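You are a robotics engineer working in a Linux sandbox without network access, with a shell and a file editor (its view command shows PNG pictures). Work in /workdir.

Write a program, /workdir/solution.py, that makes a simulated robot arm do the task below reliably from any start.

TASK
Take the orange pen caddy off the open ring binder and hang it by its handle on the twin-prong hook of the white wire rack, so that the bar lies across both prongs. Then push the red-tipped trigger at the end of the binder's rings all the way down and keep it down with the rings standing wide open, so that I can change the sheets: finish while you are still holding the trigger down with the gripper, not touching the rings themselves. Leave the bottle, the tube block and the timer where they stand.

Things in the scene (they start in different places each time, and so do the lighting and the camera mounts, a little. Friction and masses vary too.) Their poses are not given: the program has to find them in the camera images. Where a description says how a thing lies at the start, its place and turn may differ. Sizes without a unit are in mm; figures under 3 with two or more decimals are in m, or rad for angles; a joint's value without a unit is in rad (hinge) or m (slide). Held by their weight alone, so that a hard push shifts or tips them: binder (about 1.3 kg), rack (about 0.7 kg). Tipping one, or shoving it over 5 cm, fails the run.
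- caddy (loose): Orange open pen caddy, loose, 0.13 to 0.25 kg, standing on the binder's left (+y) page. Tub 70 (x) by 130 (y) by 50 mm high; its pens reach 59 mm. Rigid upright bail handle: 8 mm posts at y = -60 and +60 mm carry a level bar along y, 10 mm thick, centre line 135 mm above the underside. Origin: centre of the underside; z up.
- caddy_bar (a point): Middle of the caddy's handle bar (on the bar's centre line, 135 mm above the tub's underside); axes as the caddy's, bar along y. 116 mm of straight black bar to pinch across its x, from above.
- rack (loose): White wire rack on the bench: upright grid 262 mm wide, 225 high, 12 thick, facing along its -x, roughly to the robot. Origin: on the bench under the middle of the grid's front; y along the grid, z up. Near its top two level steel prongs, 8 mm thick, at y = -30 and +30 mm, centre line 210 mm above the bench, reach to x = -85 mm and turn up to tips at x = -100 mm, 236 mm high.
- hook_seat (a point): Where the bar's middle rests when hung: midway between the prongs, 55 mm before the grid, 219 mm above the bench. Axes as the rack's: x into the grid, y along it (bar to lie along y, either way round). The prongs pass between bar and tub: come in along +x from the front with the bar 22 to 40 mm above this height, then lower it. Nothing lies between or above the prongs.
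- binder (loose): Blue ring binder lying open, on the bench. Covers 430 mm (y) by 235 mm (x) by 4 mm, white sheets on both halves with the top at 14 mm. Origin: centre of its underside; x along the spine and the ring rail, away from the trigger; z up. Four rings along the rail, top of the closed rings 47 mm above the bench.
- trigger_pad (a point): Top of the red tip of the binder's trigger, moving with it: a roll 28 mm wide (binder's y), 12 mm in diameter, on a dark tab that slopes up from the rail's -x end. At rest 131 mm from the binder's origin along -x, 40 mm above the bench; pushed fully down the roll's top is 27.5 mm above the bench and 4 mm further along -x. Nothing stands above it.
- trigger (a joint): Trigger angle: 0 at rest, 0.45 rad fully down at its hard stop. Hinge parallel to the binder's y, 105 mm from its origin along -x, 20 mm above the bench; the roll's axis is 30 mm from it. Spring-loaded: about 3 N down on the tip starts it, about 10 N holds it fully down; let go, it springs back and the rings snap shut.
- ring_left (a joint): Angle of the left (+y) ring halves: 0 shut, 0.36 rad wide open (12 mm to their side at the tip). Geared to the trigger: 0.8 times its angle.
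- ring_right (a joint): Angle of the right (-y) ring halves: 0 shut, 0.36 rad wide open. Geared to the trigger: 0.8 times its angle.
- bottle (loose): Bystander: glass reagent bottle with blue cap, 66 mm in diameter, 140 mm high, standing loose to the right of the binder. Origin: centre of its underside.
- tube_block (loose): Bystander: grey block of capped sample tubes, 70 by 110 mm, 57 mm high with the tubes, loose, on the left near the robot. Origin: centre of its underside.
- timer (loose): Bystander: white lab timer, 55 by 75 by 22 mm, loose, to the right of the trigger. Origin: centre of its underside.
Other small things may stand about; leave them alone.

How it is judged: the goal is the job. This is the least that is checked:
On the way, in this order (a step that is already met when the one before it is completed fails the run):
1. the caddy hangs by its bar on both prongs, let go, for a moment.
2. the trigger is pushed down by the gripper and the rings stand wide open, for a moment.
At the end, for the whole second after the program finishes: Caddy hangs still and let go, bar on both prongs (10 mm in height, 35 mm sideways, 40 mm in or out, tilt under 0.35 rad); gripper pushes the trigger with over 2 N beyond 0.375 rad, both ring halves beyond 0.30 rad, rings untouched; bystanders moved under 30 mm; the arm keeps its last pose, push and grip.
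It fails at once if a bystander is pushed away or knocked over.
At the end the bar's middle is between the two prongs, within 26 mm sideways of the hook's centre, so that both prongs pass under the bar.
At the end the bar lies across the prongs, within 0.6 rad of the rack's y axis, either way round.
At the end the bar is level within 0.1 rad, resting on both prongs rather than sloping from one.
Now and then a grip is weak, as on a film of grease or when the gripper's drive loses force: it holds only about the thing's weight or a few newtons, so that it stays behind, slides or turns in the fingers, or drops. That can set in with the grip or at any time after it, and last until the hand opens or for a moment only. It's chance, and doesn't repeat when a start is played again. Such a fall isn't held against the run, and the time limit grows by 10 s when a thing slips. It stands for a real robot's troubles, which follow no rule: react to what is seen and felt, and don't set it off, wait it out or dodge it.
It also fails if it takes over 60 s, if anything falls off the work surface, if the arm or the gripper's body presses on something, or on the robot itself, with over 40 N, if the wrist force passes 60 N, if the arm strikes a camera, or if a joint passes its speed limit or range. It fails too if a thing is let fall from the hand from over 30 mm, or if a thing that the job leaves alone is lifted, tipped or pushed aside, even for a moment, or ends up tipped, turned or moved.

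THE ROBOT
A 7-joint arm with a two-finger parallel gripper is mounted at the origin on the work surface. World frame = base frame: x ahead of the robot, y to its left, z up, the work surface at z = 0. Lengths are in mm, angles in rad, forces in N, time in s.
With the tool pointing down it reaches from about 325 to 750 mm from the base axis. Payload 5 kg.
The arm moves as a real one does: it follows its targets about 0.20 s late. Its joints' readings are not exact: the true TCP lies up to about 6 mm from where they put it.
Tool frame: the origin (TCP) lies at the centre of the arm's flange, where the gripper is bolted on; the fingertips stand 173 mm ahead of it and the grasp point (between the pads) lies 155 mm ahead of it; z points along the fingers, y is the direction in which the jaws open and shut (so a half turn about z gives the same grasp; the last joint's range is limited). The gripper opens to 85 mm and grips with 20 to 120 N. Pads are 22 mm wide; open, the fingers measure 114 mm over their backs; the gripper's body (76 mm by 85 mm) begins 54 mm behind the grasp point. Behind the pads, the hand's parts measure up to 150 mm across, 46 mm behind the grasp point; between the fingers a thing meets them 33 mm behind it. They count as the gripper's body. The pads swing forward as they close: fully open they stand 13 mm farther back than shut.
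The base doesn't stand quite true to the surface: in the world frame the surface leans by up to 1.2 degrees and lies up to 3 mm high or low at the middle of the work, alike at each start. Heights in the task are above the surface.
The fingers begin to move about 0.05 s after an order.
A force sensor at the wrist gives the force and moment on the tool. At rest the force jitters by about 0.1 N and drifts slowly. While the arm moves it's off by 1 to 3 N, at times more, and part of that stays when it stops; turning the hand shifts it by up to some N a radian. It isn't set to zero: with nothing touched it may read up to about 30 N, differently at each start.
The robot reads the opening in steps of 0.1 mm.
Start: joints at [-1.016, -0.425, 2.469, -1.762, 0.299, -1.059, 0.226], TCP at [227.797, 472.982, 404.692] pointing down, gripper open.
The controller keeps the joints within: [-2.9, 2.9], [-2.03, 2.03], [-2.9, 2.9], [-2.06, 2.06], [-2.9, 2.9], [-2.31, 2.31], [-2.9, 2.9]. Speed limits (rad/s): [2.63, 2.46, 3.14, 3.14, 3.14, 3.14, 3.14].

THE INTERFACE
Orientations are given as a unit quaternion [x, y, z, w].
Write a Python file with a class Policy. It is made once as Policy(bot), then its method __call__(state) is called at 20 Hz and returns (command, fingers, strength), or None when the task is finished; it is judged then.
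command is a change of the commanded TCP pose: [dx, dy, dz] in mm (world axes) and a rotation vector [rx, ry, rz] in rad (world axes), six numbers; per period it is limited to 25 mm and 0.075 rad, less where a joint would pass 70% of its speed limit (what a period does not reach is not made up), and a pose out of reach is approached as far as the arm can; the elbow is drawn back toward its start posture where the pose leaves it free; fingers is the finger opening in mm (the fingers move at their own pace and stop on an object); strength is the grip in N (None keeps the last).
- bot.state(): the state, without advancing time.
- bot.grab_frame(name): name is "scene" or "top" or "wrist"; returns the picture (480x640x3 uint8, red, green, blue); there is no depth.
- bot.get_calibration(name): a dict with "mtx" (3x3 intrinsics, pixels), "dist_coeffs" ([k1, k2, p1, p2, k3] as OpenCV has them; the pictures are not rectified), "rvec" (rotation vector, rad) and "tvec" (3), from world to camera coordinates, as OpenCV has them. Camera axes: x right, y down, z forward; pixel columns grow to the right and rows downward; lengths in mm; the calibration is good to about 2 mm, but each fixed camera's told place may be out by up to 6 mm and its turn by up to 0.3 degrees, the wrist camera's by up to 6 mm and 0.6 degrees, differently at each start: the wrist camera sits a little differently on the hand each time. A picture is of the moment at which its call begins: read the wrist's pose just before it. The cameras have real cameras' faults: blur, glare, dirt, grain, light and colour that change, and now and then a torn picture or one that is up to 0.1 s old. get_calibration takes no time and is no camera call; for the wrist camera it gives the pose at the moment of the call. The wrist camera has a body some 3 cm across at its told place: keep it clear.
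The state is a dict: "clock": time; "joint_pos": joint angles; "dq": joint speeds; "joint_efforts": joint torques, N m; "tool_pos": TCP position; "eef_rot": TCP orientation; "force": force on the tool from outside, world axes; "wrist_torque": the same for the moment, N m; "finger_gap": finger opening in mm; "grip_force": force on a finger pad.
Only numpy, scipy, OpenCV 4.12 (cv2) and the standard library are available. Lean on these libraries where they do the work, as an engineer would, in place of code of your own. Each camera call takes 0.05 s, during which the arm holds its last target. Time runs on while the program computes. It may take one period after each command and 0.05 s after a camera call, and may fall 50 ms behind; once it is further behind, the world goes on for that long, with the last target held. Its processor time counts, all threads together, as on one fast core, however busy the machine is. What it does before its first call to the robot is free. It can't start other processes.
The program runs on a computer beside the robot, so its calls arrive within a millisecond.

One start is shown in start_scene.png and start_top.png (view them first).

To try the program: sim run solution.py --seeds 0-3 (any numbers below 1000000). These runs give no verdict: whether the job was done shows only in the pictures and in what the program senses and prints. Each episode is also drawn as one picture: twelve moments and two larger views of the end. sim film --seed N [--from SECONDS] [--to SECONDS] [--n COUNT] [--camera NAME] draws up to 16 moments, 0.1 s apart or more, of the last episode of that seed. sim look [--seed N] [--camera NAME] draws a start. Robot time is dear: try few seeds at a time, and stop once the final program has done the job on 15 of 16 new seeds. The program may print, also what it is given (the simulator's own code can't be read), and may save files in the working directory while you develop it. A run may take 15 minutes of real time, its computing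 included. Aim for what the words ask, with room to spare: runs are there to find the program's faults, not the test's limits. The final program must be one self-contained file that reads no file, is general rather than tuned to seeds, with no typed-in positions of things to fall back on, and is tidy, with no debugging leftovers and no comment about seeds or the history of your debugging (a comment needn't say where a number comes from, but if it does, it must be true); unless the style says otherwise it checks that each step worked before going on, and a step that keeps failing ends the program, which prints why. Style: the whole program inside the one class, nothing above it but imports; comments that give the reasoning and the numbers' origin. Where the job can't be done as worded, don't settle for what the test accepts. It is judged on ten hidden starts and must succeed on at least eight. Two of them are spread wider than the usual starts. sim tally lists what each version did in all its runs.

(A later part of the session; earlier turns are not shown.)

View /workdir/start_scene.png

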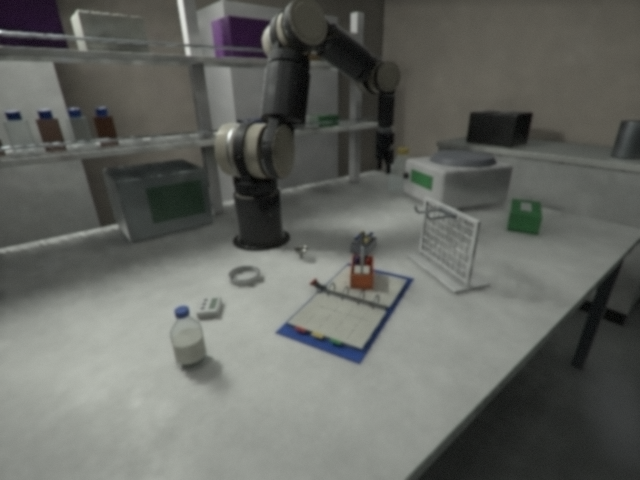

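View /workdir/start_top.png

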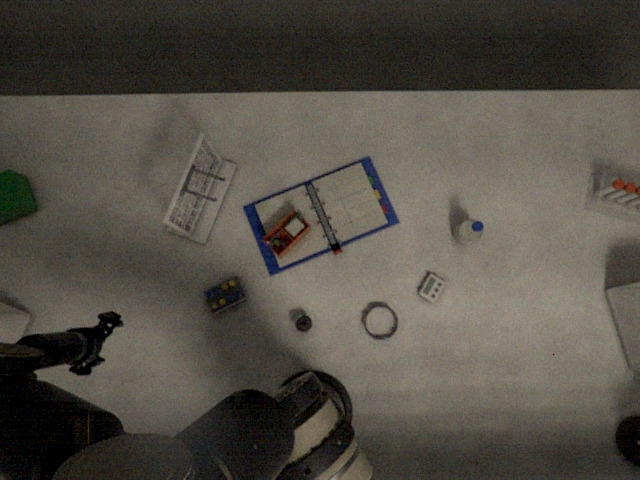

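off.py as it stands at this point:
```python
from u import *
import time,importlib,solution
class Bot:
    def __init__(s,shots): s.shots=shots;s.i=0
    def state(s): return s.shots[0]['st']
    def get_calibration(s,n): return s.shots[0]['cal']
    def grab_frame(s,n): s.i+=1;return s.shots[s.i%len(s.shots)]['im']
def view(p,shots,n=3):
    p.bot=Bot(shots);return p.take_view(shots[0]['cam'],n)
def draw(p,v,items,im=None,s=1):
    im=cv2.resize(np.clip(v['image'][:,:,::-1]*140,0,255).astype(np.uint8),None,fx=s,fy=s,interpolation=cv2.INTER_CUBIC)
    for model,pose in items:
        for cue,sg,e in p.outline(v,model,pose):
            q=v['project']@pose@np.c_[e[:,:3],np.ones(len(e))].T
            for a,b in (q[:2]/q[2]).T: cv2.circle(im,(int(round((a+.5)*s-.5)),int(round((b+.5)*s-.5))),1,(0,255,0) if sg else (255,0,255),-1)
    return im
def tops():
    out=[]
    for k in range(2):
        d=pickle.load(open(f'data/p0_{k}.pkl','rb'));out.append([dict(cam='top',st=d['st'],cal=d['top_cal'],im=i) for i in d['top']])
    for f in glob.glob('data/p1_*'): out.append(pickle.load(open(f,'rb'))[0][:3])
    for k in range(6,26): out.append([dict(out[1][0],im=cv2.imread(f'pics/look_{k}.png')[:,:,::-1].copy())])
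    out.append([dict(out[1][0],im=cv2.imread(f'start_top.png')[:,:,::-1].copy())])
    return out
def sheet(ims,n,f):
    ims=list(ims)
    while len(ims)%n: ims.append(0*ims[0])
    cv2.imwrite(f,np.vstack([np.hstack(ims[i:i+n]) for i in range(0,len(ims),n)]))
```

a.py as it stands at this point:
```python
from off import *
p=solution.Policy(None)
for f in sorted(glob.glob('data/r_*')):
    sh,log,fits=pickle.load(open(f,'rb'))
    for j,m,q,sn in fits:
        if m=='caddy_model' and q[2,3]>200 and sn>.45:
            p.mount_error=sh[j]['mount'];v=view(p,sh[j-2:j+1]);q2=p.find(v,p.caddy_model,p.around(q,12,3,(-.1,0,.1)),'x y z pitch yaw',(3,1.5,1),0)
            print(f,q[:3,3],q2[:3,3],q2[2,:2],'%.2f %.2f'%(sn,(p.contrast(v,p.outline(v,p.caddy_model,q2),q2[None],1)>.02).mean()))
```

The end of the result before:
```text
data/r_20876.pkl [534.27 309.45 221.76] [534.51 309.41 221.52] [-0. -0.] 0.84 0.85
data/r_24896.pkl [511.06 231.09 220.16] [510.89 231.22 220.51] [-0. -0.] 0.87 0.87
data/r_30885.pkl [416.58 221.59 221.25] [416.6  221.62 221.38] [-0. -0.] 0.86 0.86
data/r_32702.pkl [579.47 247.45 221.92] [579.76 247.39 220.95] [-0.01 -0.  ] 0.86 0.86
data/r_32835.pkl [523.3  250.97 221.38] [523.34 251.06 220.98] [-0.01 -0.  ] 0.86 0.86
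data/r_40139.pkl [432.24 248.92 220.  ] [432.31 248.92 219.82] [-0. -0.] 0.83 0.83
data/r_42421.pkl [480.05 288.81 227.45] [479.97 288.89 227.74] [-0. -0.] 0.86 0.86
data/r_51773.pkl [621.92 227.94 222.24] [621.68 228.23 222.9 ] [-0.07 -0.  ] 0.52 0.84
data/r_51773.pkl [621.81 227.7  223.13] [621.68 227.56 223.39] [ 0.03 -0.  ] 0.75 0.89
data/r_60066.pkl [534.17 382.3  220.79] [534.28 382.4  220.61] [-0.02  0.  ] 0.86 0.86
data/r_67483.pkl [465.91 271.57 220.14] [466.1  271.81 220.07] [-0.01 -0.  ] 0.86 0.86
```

```bash
cd /workdir; for s in $(seq 500 539); do sim look --seed $s --camera top; done | sed 's/picture: //' > looks.txt; cat > a.py <<'E'
from off import *
p=solution.Policy(None);base=tops()[1][0];ims=[]
for f in open('looks.txt').read().split():
    sh=[dict(base,im=cv2.imread(f)[:,:,::-1].copy())];p.bot=Bot(sh)
    try: list(p.survey(0))
    except p.Failure as e: print(f,e)
    print(p.binder[:2,3].round(),p.rack[:2,3].round(),'%.2f'%p.yaw_of(p.rack),p.at(np.linalg.inv(p.rack),p.caddy[:3,3])[:2].round(),'r caddy %.0f'%np.hypot(*p.caddy[:2,3]),end=' | ')
    ims.append(draw(p,view(p,sh),[(p.binder_model,p.binder),(p.rack_model,p.rack),(p.tub_model,p.caddy)])[110:310,80:470])
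sheet(ims,5,'v.png')
E
OMP_NUM_THREADS=1 python3 a.py; echo; sed -n 1,400p solution.py
```

View /workdir/v.png

```text
[616. -76.] [569. 399.] 1.21 [-333. -126.] r caddy 572 | [ 625. -209.] [467. 488.] 1.21 [-467. -424.] r caddy 704 | [658. -61.] [471. 444.] 0.99 [-266. -340.] r caddy 612 | [574. -68.] [644. 268.] 1.12 [-230.  -36.] r caddy 579 | [ 525. -130.] [522. 334.] 1.08 [-295. -153.] r caddy 519 | [684. -78.] [491. 248.] 1.22 [-130. -240.] r caddy 675 | [ 610. -220.] [549. 443.] 1.05 [-436. -342.] r caddy 639 | [ 689. -245.] [576. 306.] 1.23 [-375. -254.] r caddy 703 | [ 574. -149.] [595. 231.] 1.16 [-251.  -84.] r caddy 572 | [ 664. -189.] [571. 292.] 0.95 [-232. -302.] r caddy 685 | [591. -86.] [451. 357.] 1.20 [-289. -207.] r caddy 539 | [ 595. -159.] [604. 266.] 1.20 [-310.  -63.] r caddy 551 | [ 701. -136.] [509. 496.] 0.91 [-287. -490.] r caddy 719 | [599. -81.] [511. 299.] 0.84 [-159. -211.] r caddy 564 | [ 671. -178.] [634. 271.] 1.15 [-267. -203.] r caddy 712 | [ 603. -156.] [489. 460.] 0.95 [-334. -377.] r caddy 603 | [596. -37.] [480. 365.] 1.01 [-178. -261.] r caddy 610 | [ 636. -129.] [545. 320.] 1.07 [-220. -281.] r caddy 687 | [ 706. -183.] [570. 261.] 0.87 [-168. -298.] r caddy 692 | [ 644. -226.] [512. 405.] 0.89 [-296. -445.] r caddy 680 | [ 607. -144.] [618. 394.] 1.01 [-353. -280.] r caddy 667 | [ 613. -145.] [486. 301.] 0.95 [-181. -306.] r caddy 630 | [ 644. -195.] [578. 417.] 1.24 [-439. -271.] r caddy 699 | [ 603. -130.] [456. 309.] 0.85 [-128. -363.] r caddy 644 | [ 654. -105.] [518. 337.] 0.87 [-149. -328.] r caddy 674 | [628. -98.] [571. 277.] 1.14 [-191. -222.] r caddy 693 | [697. -80.] [621. 364.] 1.23 [-322. -125.] r caddy 632 | [ 521. -150.] [574. 331.] 0.93 [-334. -160.] r caddy 503 | /workdir/pics/look_54.png only 52% of the tub model matches the picture
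[ 603. -142.] [574. 331.] 0.93 [-334. -160.] r caddy 503 | [ 671. -166.] [572. 411.] 1.18 [-380. -267.] r caddy 677 | [ 583. -157.] [483. 325.] 0.86 [-192. -331.] r caddy 611 | [ 624. -122.] [463. 440.] 0.96 [-284. -373.] r caddy 606 | [ 614. -104.] [470. 510.] 1.05 [-349. -397.] r caddy 641 | [ 621. -157.] [524. 286.] 1.12 [-241. -260.] r caddy 653 | [622.  27.] [443. 477.] 1.15 [-267. -261.] r caddy 586 | [673. -62.] [511. 425.] 0.87 [-198. -345.] r caddy 649 | [ 573. -162.] [427. 448.] 0.83 [-273. -425.] r caddy 558 | [618. -63.] [441. 427.] 0.90 [-182. -375.] r caddy 625 | [583.  23.] [460. 438.] 0.92 [-146. -285.] r caddy 616 | [ 655. -122.] [610. 250.] 0.84 [-154. -206.] r caddy 661 | 
import itertools

import cv2
import numpy as np
from scipy.optimize import minimize
from scipy.spatial.transform import Rotation


class Policy:
    """Hang the pen caddy on the rack, then hold the binder's trigger down.

    Every thing is found the same way: its outline is projected into a picture and moved until it
    lies on the picture's edges. The top camera gives rough poses, the wrist camera exact ones, and
    the last millimetres of height are felt with the force sensor. The job is a generator that
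    yields one command per period. Hand poses are (x, y, z, heading) of the grasp point; the heading
    is that of the tool's x axis, the side the wrist camera is on.
    Sizes are the task description's unless a comment says otherwise. Units: mm, rad, N, s.
    """

    FINGERTIP = 173.0  # flange to the shut fingertips
    GRASP = 152.0      # flange to the grasp point: just behind the pads' middle, 21 mm from their tips
    TRAVEL_Z = 320.0   # hand height at which the fingertips clear the 236 mm prongs by about 60 mm
    SEAT = np.array([-58.0, 0.0, 219.0])  # hook seat, 3 mm forward to give the finger room at the grid
    ENTRY = 37.0       # bar above the seat when coming in: 22 to 40 mm will do, high in case it slides
    GRIP = 50.0        # far more than the caddy's 2.5 N needs, so that it does not swing in the pads
    PUSH = 20.0        # twice what holds the trigger down, a third of the wrist's limit

    class Failure(Exception):
        """A step did not work; the message says why."""

    def __init__(self, bot):
        cv2.setNumThreads(1)  # the time of all threads is charged
        self.bot = bot
        self.state = None
        self.target = None       # the hand pose commanded so far
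        self.fingers = 85.0
        self.holding = False     # while set, the loss of the bar interrupts any motion
        self.held_lean = 0.0     # the tool's lean when it gripped the bar
        self.idle_force = None   # what the sensor reads with nothing touched
        self.mount_error = np.zeros(3)  # wrist camera, true minus told place, in the tool frame
        self.binder = self.rack = self.caddy = None  # 4x4 poses; the caddy's origin is its bar's middle
        self.steps = self.job()

    def __call__(self, state):
        self.state = state
        try:
            return next(self.steps), self.fingers, self.GRIP
        except StopIteration:
            print("Done: the caddy hangs on the rack and the trigger is held down.")
        except self.Failure as reason:
            print("Stopped:", reason)
        return None

    # ----------------------------------------------------------------------- the job

    def job(self):
        self.target = self.hand()
        self.idle_force = np.array(self.state["force"])
        yield from self.retry("finding the things", self.survey, 3)
        self.calibrate_wrist_camera()
        yield from self.retry("locating the hook", self.locate_hook, 3)
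        yield from self.retry("hanging the caddy", self.hang_caddy, 4)
        yield from self.retry("pushing the trigger", self.push_trigger, 3)

    def retry(self, name, step, attempts):
        for attempt in range(attempts):
            try:
                return (yield from step(attempt))
            except self.Failure as reason:
                print(f"{name}, attempt {attempt + 1}: {reason}")
        raise self.Failure(f"{name} failed {attempts} times")

    def survey(self, attempt):
        """Rough poses from the top camera, while the arm is still out of its way."""
        yield from self.wait(0.3 * attempt)  # light and glare change with time
        view = self.take_view("top", 4)
        self.binder = self.find(view, self.binder_model, self.anywhere(18), "x y yaw", (3, 1.5, 1), 0.6)
        # The bar is 135 mm above the 14 mm of sheets, somewhere over the left page.
        page = self.binder @ self.pose((0, 110, 149))
        guesses = self.around(page, 130, 10, np.arange(-1.6, 1.6, 0.2))
        self.caddy = self.find(view, self.tub_model, guesses, "x y yaw", (2, 1), 0.6)
        self.rack = self.find(self.only_pale(view), self.rack_model, self.anywhere(12), "x y yaw", (2, 1.3), 0.45)

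    def calibrate_wrist_camera(self):
        """The open pads are at a known place on the hand, so their image gives the camera's shift."""
        view = self.take_view("wrist")
        guesses = self.around(view["tool"], 9, 1.5, heights=(-4, 0, 4))
        try:
            pads = self.find(view, self.pads_model, guesses, "x y z", (3, 1.5, 1), 0.6)
            self.mount_error = -(np.linalg.inv(view["tool"]) @ pads)[:3, 3]
        except self.Failure as reason:
            print(f"keeping the wrist camera's told place: {reason}")

    def locate_hook(self, attempt):
        """Look from just above the hanging pose, so that the arm's own error is the same in both."""
        aside = (0, 30, -30)[attempt % 3]  # another try gets another background and glare
        spot = self.at(self.rack, (-70 - abs(aside), aside - 25, self.TRAVEL_Z + abs(aside)))
        view = yield from self.look_from(spot, self.yaw_of(self.rack) + np.pi / 2)
        guesses = self.around(self.rack, 42 + 30 * attempt, 3, np.arange(-0.25, 0.26, 0.05))
        rack = self.find(view, self.hook_model, guesses, "x y z yaw", (3, 1.5, 1), 0.75)
        # Surface lean and arm error together stay under 15 mm.
        if abs(rack[2, 3]) > 15:
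            raise self.Failure("what looks like the hook is at the wrong height")
        self.rack = rack

    def hang_caddy(self, attempt):
        if self.holding:
            raise self.Failure("the caddy is still in the hand and could not be set down")
        if attempt:
            yield from self.search_caddy(attempt)
            if self.is_hung():
                return
            if np.linalg.norm((self.caddy - self.rack)[:2, 3]) < 200:  # it may have knocked the rack
                yield from self.locate_hook(0)
        pick = yield from self.pick_caddy()
        route = self.route_to_hook(pick)
        try:
            yield from self.carry_to_hook(route)
        except self.Failure:
            if self.holding:  # go back the same way and set it down for a fresh grip
                yield from self.move(np.r_[self.target[:2], route[-1][2], self.target[3]], *route[::-1])
                yield from self.set_down(pick + (0, 0, 20, 0), 25)
            raise
        view = yield from self.look_from(np.r_[self.target[:2], self.TRAVEL_Z], self.target[3])
        guesses = self.around(self.rack @ self.pose(self.SEAT), 30, 3, (-0.1, 0, 0.1))
        self.caddy = self.find(view, self.caddy_model, guesses, "x y z pitch yaw", (3, 1.5, 1), 0.6)  # it may swing
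        if not self.is_hung():
            raise self.Failure("the caddy does not hang across both prongs")

    def is_hung(self):
        """The bar is on the level part of the prongs, well within the task's 26 mm and 0.6 rad."""
        bar = np.linalg.inv(self.rack) @ self.caddy
        x, y, z = bar[:3, 3] - self.SEAT
        return abs(x) < 35 and abs(y) < 20 and abs(z) < 15 and abs(bar[0, 1]) < 0.35

    def search_caddy(self, attempt):
        """After a mishap: look from high up around where the caddy was last known to be."""
        yield from self.set_fingers(max(self.fingers, 34.0))
        spot = self.caddy[:3, 3] * (1, 1, 0)
        view = yield from self.look_from(spot + (0, 0, self.TRAVEL_Z + 30 * attempt), self.target[3])
        guesses = []
        for height in (140, self.SEAT[2]):  # standing on the bench or the binder, or hanging
            guesses += self.around(self.pose(spot + (0, 0, height)), 180, 9, np.arange(0, np.pi, 0.15))
        try:
            self.caddy = self.find(view, self.caddy_model, guesses, "x y z pitch yaw", (6, 3, 1.5, 1), 0.55)
        except self.Failure:
            raise self.Failure("no upright caddy is to be seen; it may have fallen over") from None

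    def pick_caddy(self):
        """Pinch the middle of the bar; returns the hand pose at which that was done."""
        # From 260 mm the whole caddy is in view and the open fingers are still above the prongs.
        view = yield from self.look_from(self.caddy[:3, 3] * (1, 1, 0) + (0, 0, 260), self.grasp_heading())
        guesses = self.around(self.caddy, 36, 3, np.arange(-0.2, 0.21, 0.1))
        self.caddy = self.find(view, self.caddy_model, guesses, "x y z yaw", (3, 1.5, 1), 0.6)
        pick = np.r_[self.caddy[:3, 3], self.grasp_heading()]
        if self.rack_clearance(pick) < 0:
            raise self.Failure("the caddy is too close under the rack for the hand to reach it")
        self.fingers = 44.0  # 17 mm to spare on each side of the bar
        yield from self.move(np.r_[pick[:2], self.target[2] - 30, pick[3]], pick - (0, 0, 2, 0), blend=6)
        yield from self.settle(2.5)
        # The pads swing forward as they squeeze: rise a little meanwhile, or they press the caddy down.
        self.fingers = 0.0
        for _ in range(9):
            yield from self.step(self.target + (0, 0, 0.5, 0), limit=45)
        # On the 10 mm bar the gap reads 7 to 9 mm.
        if not 5 < self.state["finger_gap"] < 14:
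            raise self.Failure("the fingers did not close on the bar")
        self.held_lean = self.lean(pick)
        self.holding = True
        return pick

    def grasp_heading(self):
        """Of the two headings along the bar: within the last joint's range, clear of the rack, nearest."""
        bar = self.caddy[:3, 3]
        headings = self.yaw_of(self.caddy) + np.pi / 2 + np.pi * np.arange(-2, 3)
        # Joint 7 was seen to be near 0.2 - (heading - bearing); this keeps it within 2.7 of its 2.9.
        headings = headings[np.abs(headings - np.arctan2(bar[1], bar[0]) - 0.2) < 2.7]
        return min(headings, key=lambda heading: (self.rack_clearance(np.r_[bar, heading]) < 0,
                                                  abs(heading - self.target[3])))

    def rack_clearance(self, hand):
        """Least gap between the rack and the half-open hand on its way down to this pose."""
        rack = [np.linspace((0, -131, z), (0, 131, z), 27) for z in range(125, 226, 25)]
        rack += [np.linspace((0, y, 210), (-90, y, 210), 10) for y in (-30, 30)]
        rack = np.vstack(rack + [(-100, -30, 236), (-100, 30, 236)])
        # Centre and half size, in the tool frame, of the body, the linkages, the fingers and the camera.
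        parts = (((0, 0, 0), (38, 43, 101)), ((0, 0, 85), (20, 66, 24)), ((0, 0, 140), (14, 37, 33)),
                 ((77, -10, 0), (15, 15, 46)))
        gaps = []
        for above in range(0, 101, 20):
            to_tool = np.linalg.inv(self.tool_for(hand + (0, 0, above, 0))) @ self.rack
            points = rack @ to_tool[:3, :3].T + to_tool[:3, 3]
            gaps += [(np.abs(points - centre) - half).max(axis=1).min() for centre, half in parts]
        return min(gaps) - 4  # the prongs' radius

    def route_to_hook(self, pick):
        """Straight up (the tub then clears the 57 mm tube block), round the tips, to before the hook."""
        height = self.SEAT[2] + self.ENTRY
        # 185 mm before the grid the caddy can turn clear of the tips, and be picked up again should
        # it fall. Less only where that is so near the robot that the tool would have to lean far.
        front = next((x for x in range(-185, -145, 10) if self.lean(self.at(self.rack, (x, 0, height))) < 0.15), -145)
        before = np.r_[self.at(self.rack, (front, 0, height)), self.yaw_of(self.rack) + np.pi / 2]
        x, y, _ = self.at(np.linalg.inv(self.rack), pick[:3])
        detour = [np.r_[self.at(self.rack, (front, y, height)), pick[3]]] if x > front + 10 else []
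        return [np.r_[pick[:2], before[2], pick[3]], *detour, before]

    def carry_to_hook(self, route):
        """Carry the caddy to the front of the hook, in over the tips, and leave it on the prongs."""
        yield from self.move(*route, speed=280, blend=5)
        yield from self.settle(3)
        before, seat = route[-1], self.seat_for_grip()
        entry = seat + (0, 0, self.ENTRY, 0)
        rise = [np.r_[before[:2], entry[2:]]] if entry[2] > before[2] + 5 else []
        yield from self.move(*rise, entry, speed=220)
        yield from self.rest()
        yield from self.set_down(self.seat_for_grip() + (0, 0, 8, 0), 16)

    def set_down(self, above, depth):
        """From `above`, creep down at 7 mm/s until something takes the weight (1.3 N or more); let go."""
        yield from self.move(above)
        yield from self.rest()
        hanging = yield from self.mean_force()
        while self.target[2] > above[2] - depth and self.state["force"][2] - hanging < 1.2:
            yield from self.step(self.target - (0, 0, 0.35, 0))
        self.holding = False
        self.fingers = 34.0  # fully open, a finger would reach the rack's grid
        yield from self.step(self.target + (0, 0, 1.4, 0))  # take back what the 0.2 s lag still owes
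        yield from self.set_fingers(self.fingers)

    def seat_for_grip(self):
        """The hand pose that seats the bar as it now lies in the fingers; a weak grip lets it shift."""
        view = self.take_view("wrist", 2)
        gripped = view["tool"] @ self.pose((0, 0, self.GRASP), np.pi / 2) @ self.turn((np.pi, 0, 0))
        shifts = np.array([gripped[:3, :3] @ (0, y, z) for y in range(-12, 13, 3) for z in range(-21, 7, 3)])
        guesses = [self.shifted(gripped @ self.turn((roll, 0, 0)) @ self.turn((0, pitch, 0)), shifts)
                   for roll in np.arange(-0.4, 0.41, 0.1) for pitch in (-0.15, 0, 0.15)]
        try:
            bar = self.find(view, self.held_model, guesses, "y z roll pitch", (4, 2, 1), 0.6, tries=2)
        except self.Failure as reason:  # the finger gap still says that it is held
            print(f"taking the caddy to be as it was gripped: {reason}")
            bar = gripped
        slope = abs(bar[2, 1])
        if slope > 0.3:  # the tub's high end would come too near the prongs
            raise self.Failure("the caddy has turned in the fingers")
        # A sloping bar meets one prong, 30 mm from its middle, that much sooner.
        seat = self.at(self.rack, self.SEAT) - (bar - gripped)[:3, 3] + (0, 0, 30 * slope)
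        return np.r_[seat, self.target[3]]

    def push_trigger(self, attempt):
        """Press the roll to its hard stop with the shut fingertips, their 22 mm width across it."""
        roll = self.binder @ self.pose((-131, 0, 34))  # the roll's axis, 6 mm under its top
        heading = self.yaw_of(self.binder)
        # Stand back a little, so that the fingers do not hide the roll.
        spot = self.at(roll, (-25, (0, 20, -20)[attempt % 3], 100))
        view = yield from self.look_from(spot, heading, fingers=0.0)
        roll = self.find(view, self.roll_model, self.around(roll, 36, 2), "x y", (3, 1.5, 1), 0.6)
        axis = self.at(roll, (1, 0, 0))  # the roll will roll 2.7 mm along the fingertips
        pointing = self.tool_for(np.r_[axis + (0, 0, 27), heading])[:3, 2]
        top = np.r_[axis - pointing * (6 + self.FINGERTIP - self.GRASP), heading]
        # The roll's height is uncertain, but it lies on the line of sight: come down along that line.
        sight = view["eye"] - axis
        up = np.r_[sight / sight[2], 0]
        yield from self.move(top + 40 * up, top + 13 * up, blend=5)
        yield from self.settle(1.5)

        free = yield from self.mean_force()
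        while self.state["force"][2] - free < 2.0:  # 3 N starts the trigger
            if self.target[2] < top[2] - 13:
                raise self.Failure("the fingertips did not meet the trigger")
            yield from self.step(self.target - 0.45 * up)
        touch = self.hand()[2]
        depth = touch - self.target[2]
        start = self.target - np.r_[self.roll_back(depth) * roll[:2, 0], -depth, 0]

        # The stop is 12.5 mm down and was measured at about 35 N/mm, so with the arm's lag the last
        # 1.5 mm are fed by force: 0.005 mm per newton and period settles with little overshoot.
        steady = 0
        for _ in range(160):
            error = self.PUSH - (self.state["force"][2] - free)
            depth += 0.4 if depth < 10.8 and error > 5 else 0.005 * error
            if depth > 18:
                raise self.Failure("the trigger's stop was not met")
            yield from self.step(start + np.r_[self.roll_back(depth) * roll[:2, 0], -depth, 0], limit=45)
            steady = steady + 1 if abs(error) < 2.5 else 0
            if steady == 10:
                break
        else:
            raise self.Failure("the push did not become steady")
        # The rings are geared to the trigger, so full travel means that they stand wide open.
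        if touch - self.hand()[2] < 11:
            raise self.Failure("the trigger stopped short of its full travel")

    @staticmethod
    def roll_back(depth):
        """Motion along the binder's x that keeps a fingertip rolling on the roll, not dragging the binder.

        The roll (radius 6) swings on a 30 mm arm, starting 14 mm above its hinge.
        """
        first, now = np.arcsin(np.array([14, 14 - min(depth, 12.5)]) / 30)
        return -30 * (np.cos(now) - np.cos(first)) - 6 * (first - now)

    # ------------------------------------------------------------------------ motion

    def lean(self, point):
        """Tilt of the tool toward the robot (negative: away) that keeps the elbow off its limits.

        From a fit to logged joint angles, the shoulder is 363 mm above the base and the wrist 200 mm
        behind the flange. Nearer than about 490 mm to each other the elbow is at its stop and swings
        down toward the bench; at 810 mm the arm is straight. In between the tool points straight down.
        """
        out, up, length = np.hypot(*point[:2]), point[2] - 363, 200 + self.GRASP
        reach = np.hypot(out, up)
        sine = (np.array([512, 775]) ** 2 - reach ** 2 - length ** 2) / (2 * length * reach)
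        least, most = np.arcsin(np.clip(sine, -1, 1)) - np.arctan2(up, out)
        # While the bar is held, keeping the lean it was gripped with keeps the caddy upright.
        return np.clip(np.clip(self.held_lean, least, most), -0.35, 0.35)

    def tool_for(self, hand):
        """The flange's 4x4 pose for a hand pose."""
        axis = np.array([-hand[1], hand[0], 0]) / np.hypot(*hand[:2])
        down = self.pose(yaw=hand[3]) @ self.turn((np.pi, 0, 0))
        return self.pose(hand[:3]) @ self.turn(self.lean(hand) * axis) @ down @ self.pose((0, 0, -self.GRASP))

    def hand(self):
        """The measured hand pose."""
        tool = self.tool_pose(self.state)
        near = 0.0 if self.target is None else self.target[3]
        return np.r_[self.at(tool, (0, 0, self.GRASP)), near + (self.yaw_of(tool) - near + np.pi) % (2 * np.pi) - np.pi]

    @staticmethod
    def difference(new, old):
        """The command that takes one flange pose to another."""
        return np.r_[new[:3, 3] - old[:3, 3], Rotation.from_matrix(new[:3, :3] @ old[:3, :3].T).as_rotvec()]

    def command(self, target):
        old = self.tool_for(self.target)
        self.target = target
        if not self.holding and self.state["finger_gap"] > 60:
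            self.held_lean -= np.clip(self.held_lean, -0.02, 0.02)
        return self.difference(self.tool_for(target), old)

    def step(self, target, limit=30.0):
        """One period toward a nearby hand pose, watching the grip and the wrist force."""
        yield self.command(target)
        if self.holding:
            self.caddy = self.pose(self.hand()[:3], self.hand()[3] - np.pi / 2)
            if self.state["finger_gap"] < 4:
                self.holding = False
                raise self.Failure("the caddy slipped out of the fingers")
        if np.linalg.norm(self.state["force"] - self.idle_force) > limit:
            # Go back to just above where the arm is, instead of pressing on.
            for _ in range(6):
                yield self.command(self.target + np.r_[np.clip(self.hand()[:3] - self.target[:3], -14, 14), 0] / 2
                                   + (0, 0, 1.5, 0))
            raise self.Failure("the hand ran into something")

    def wait(self, seconds):
        for _ in range(round(seconds * 20)):
            yield from self.step(self.target)

    def move(self, *stops, speed=300.0, blend=3):
        """Straight, eased legs through the stops; each begins `blend` periods before the last ends."""
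        start, legs, begin, end = self.target, [], 0, 0
        for a, b in zip((start,) + stops, stops):
            leg = b - a
            length = np.linalg.norm(leg[:3])
            # The easing peaks at 1.5 times the mean speed and at 6 length / time^2 of acceleration,
            # here held to 0.1 g. 1.2 rad/s is within the controller's 1.5.
            ticks = int(20 * max(1.5 * length / speed, 1.5 * abs(leg[3]) / 1.2, np.sqrt(6 * length / 1000))) + 1
            legs.append((leg, begin, ticks))
            end = max(end, begin + ticks)
            begin += ticks - min(blend, ticks // 2)
        for tick in range(1, end + 1):
            shares = [np.clip((tick - begin) / ticks, 0, 1) for _, begin, ticks in legs]
            yield from self.step(start + sum(leg[0] * t * t * (3 - 2 * t) for leg, t in zip(legs, shares)))

    def rest(self):
        """Wait out the arm's lag, then until it moves at under 6 mm/s."""
        yield from self.wait(0.25)
        for _ in range(20):
            before = self.hand()
            yield from self.wait(0.1)
            if np.linalg.norm((self.hand() - before) * (1, 1, 1, 150)) < 0.6:
                return

    def settle(self, within):
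        """Come to rest on the target, making up what the controller's limits dropped on the way."""
        for _ in range(4):
            yield from self.rest()
            miss = self.difference(self.tool_for(self.target), self.tool_pose(self.state))
            error = max(np.linalg.norm(miss[:3]), self.GRASP * np.linalg.norm(miss[3:]))
            if error < within:
                return
            ticks = 2 + int(error / 5)
            for _ in range(ticks):
                yield miss / ticks
        if error > 3 * within:
            raise self.Failure(f"the arm stays {error:.0f} mm short of its goal")

    def mean_force(self):
```

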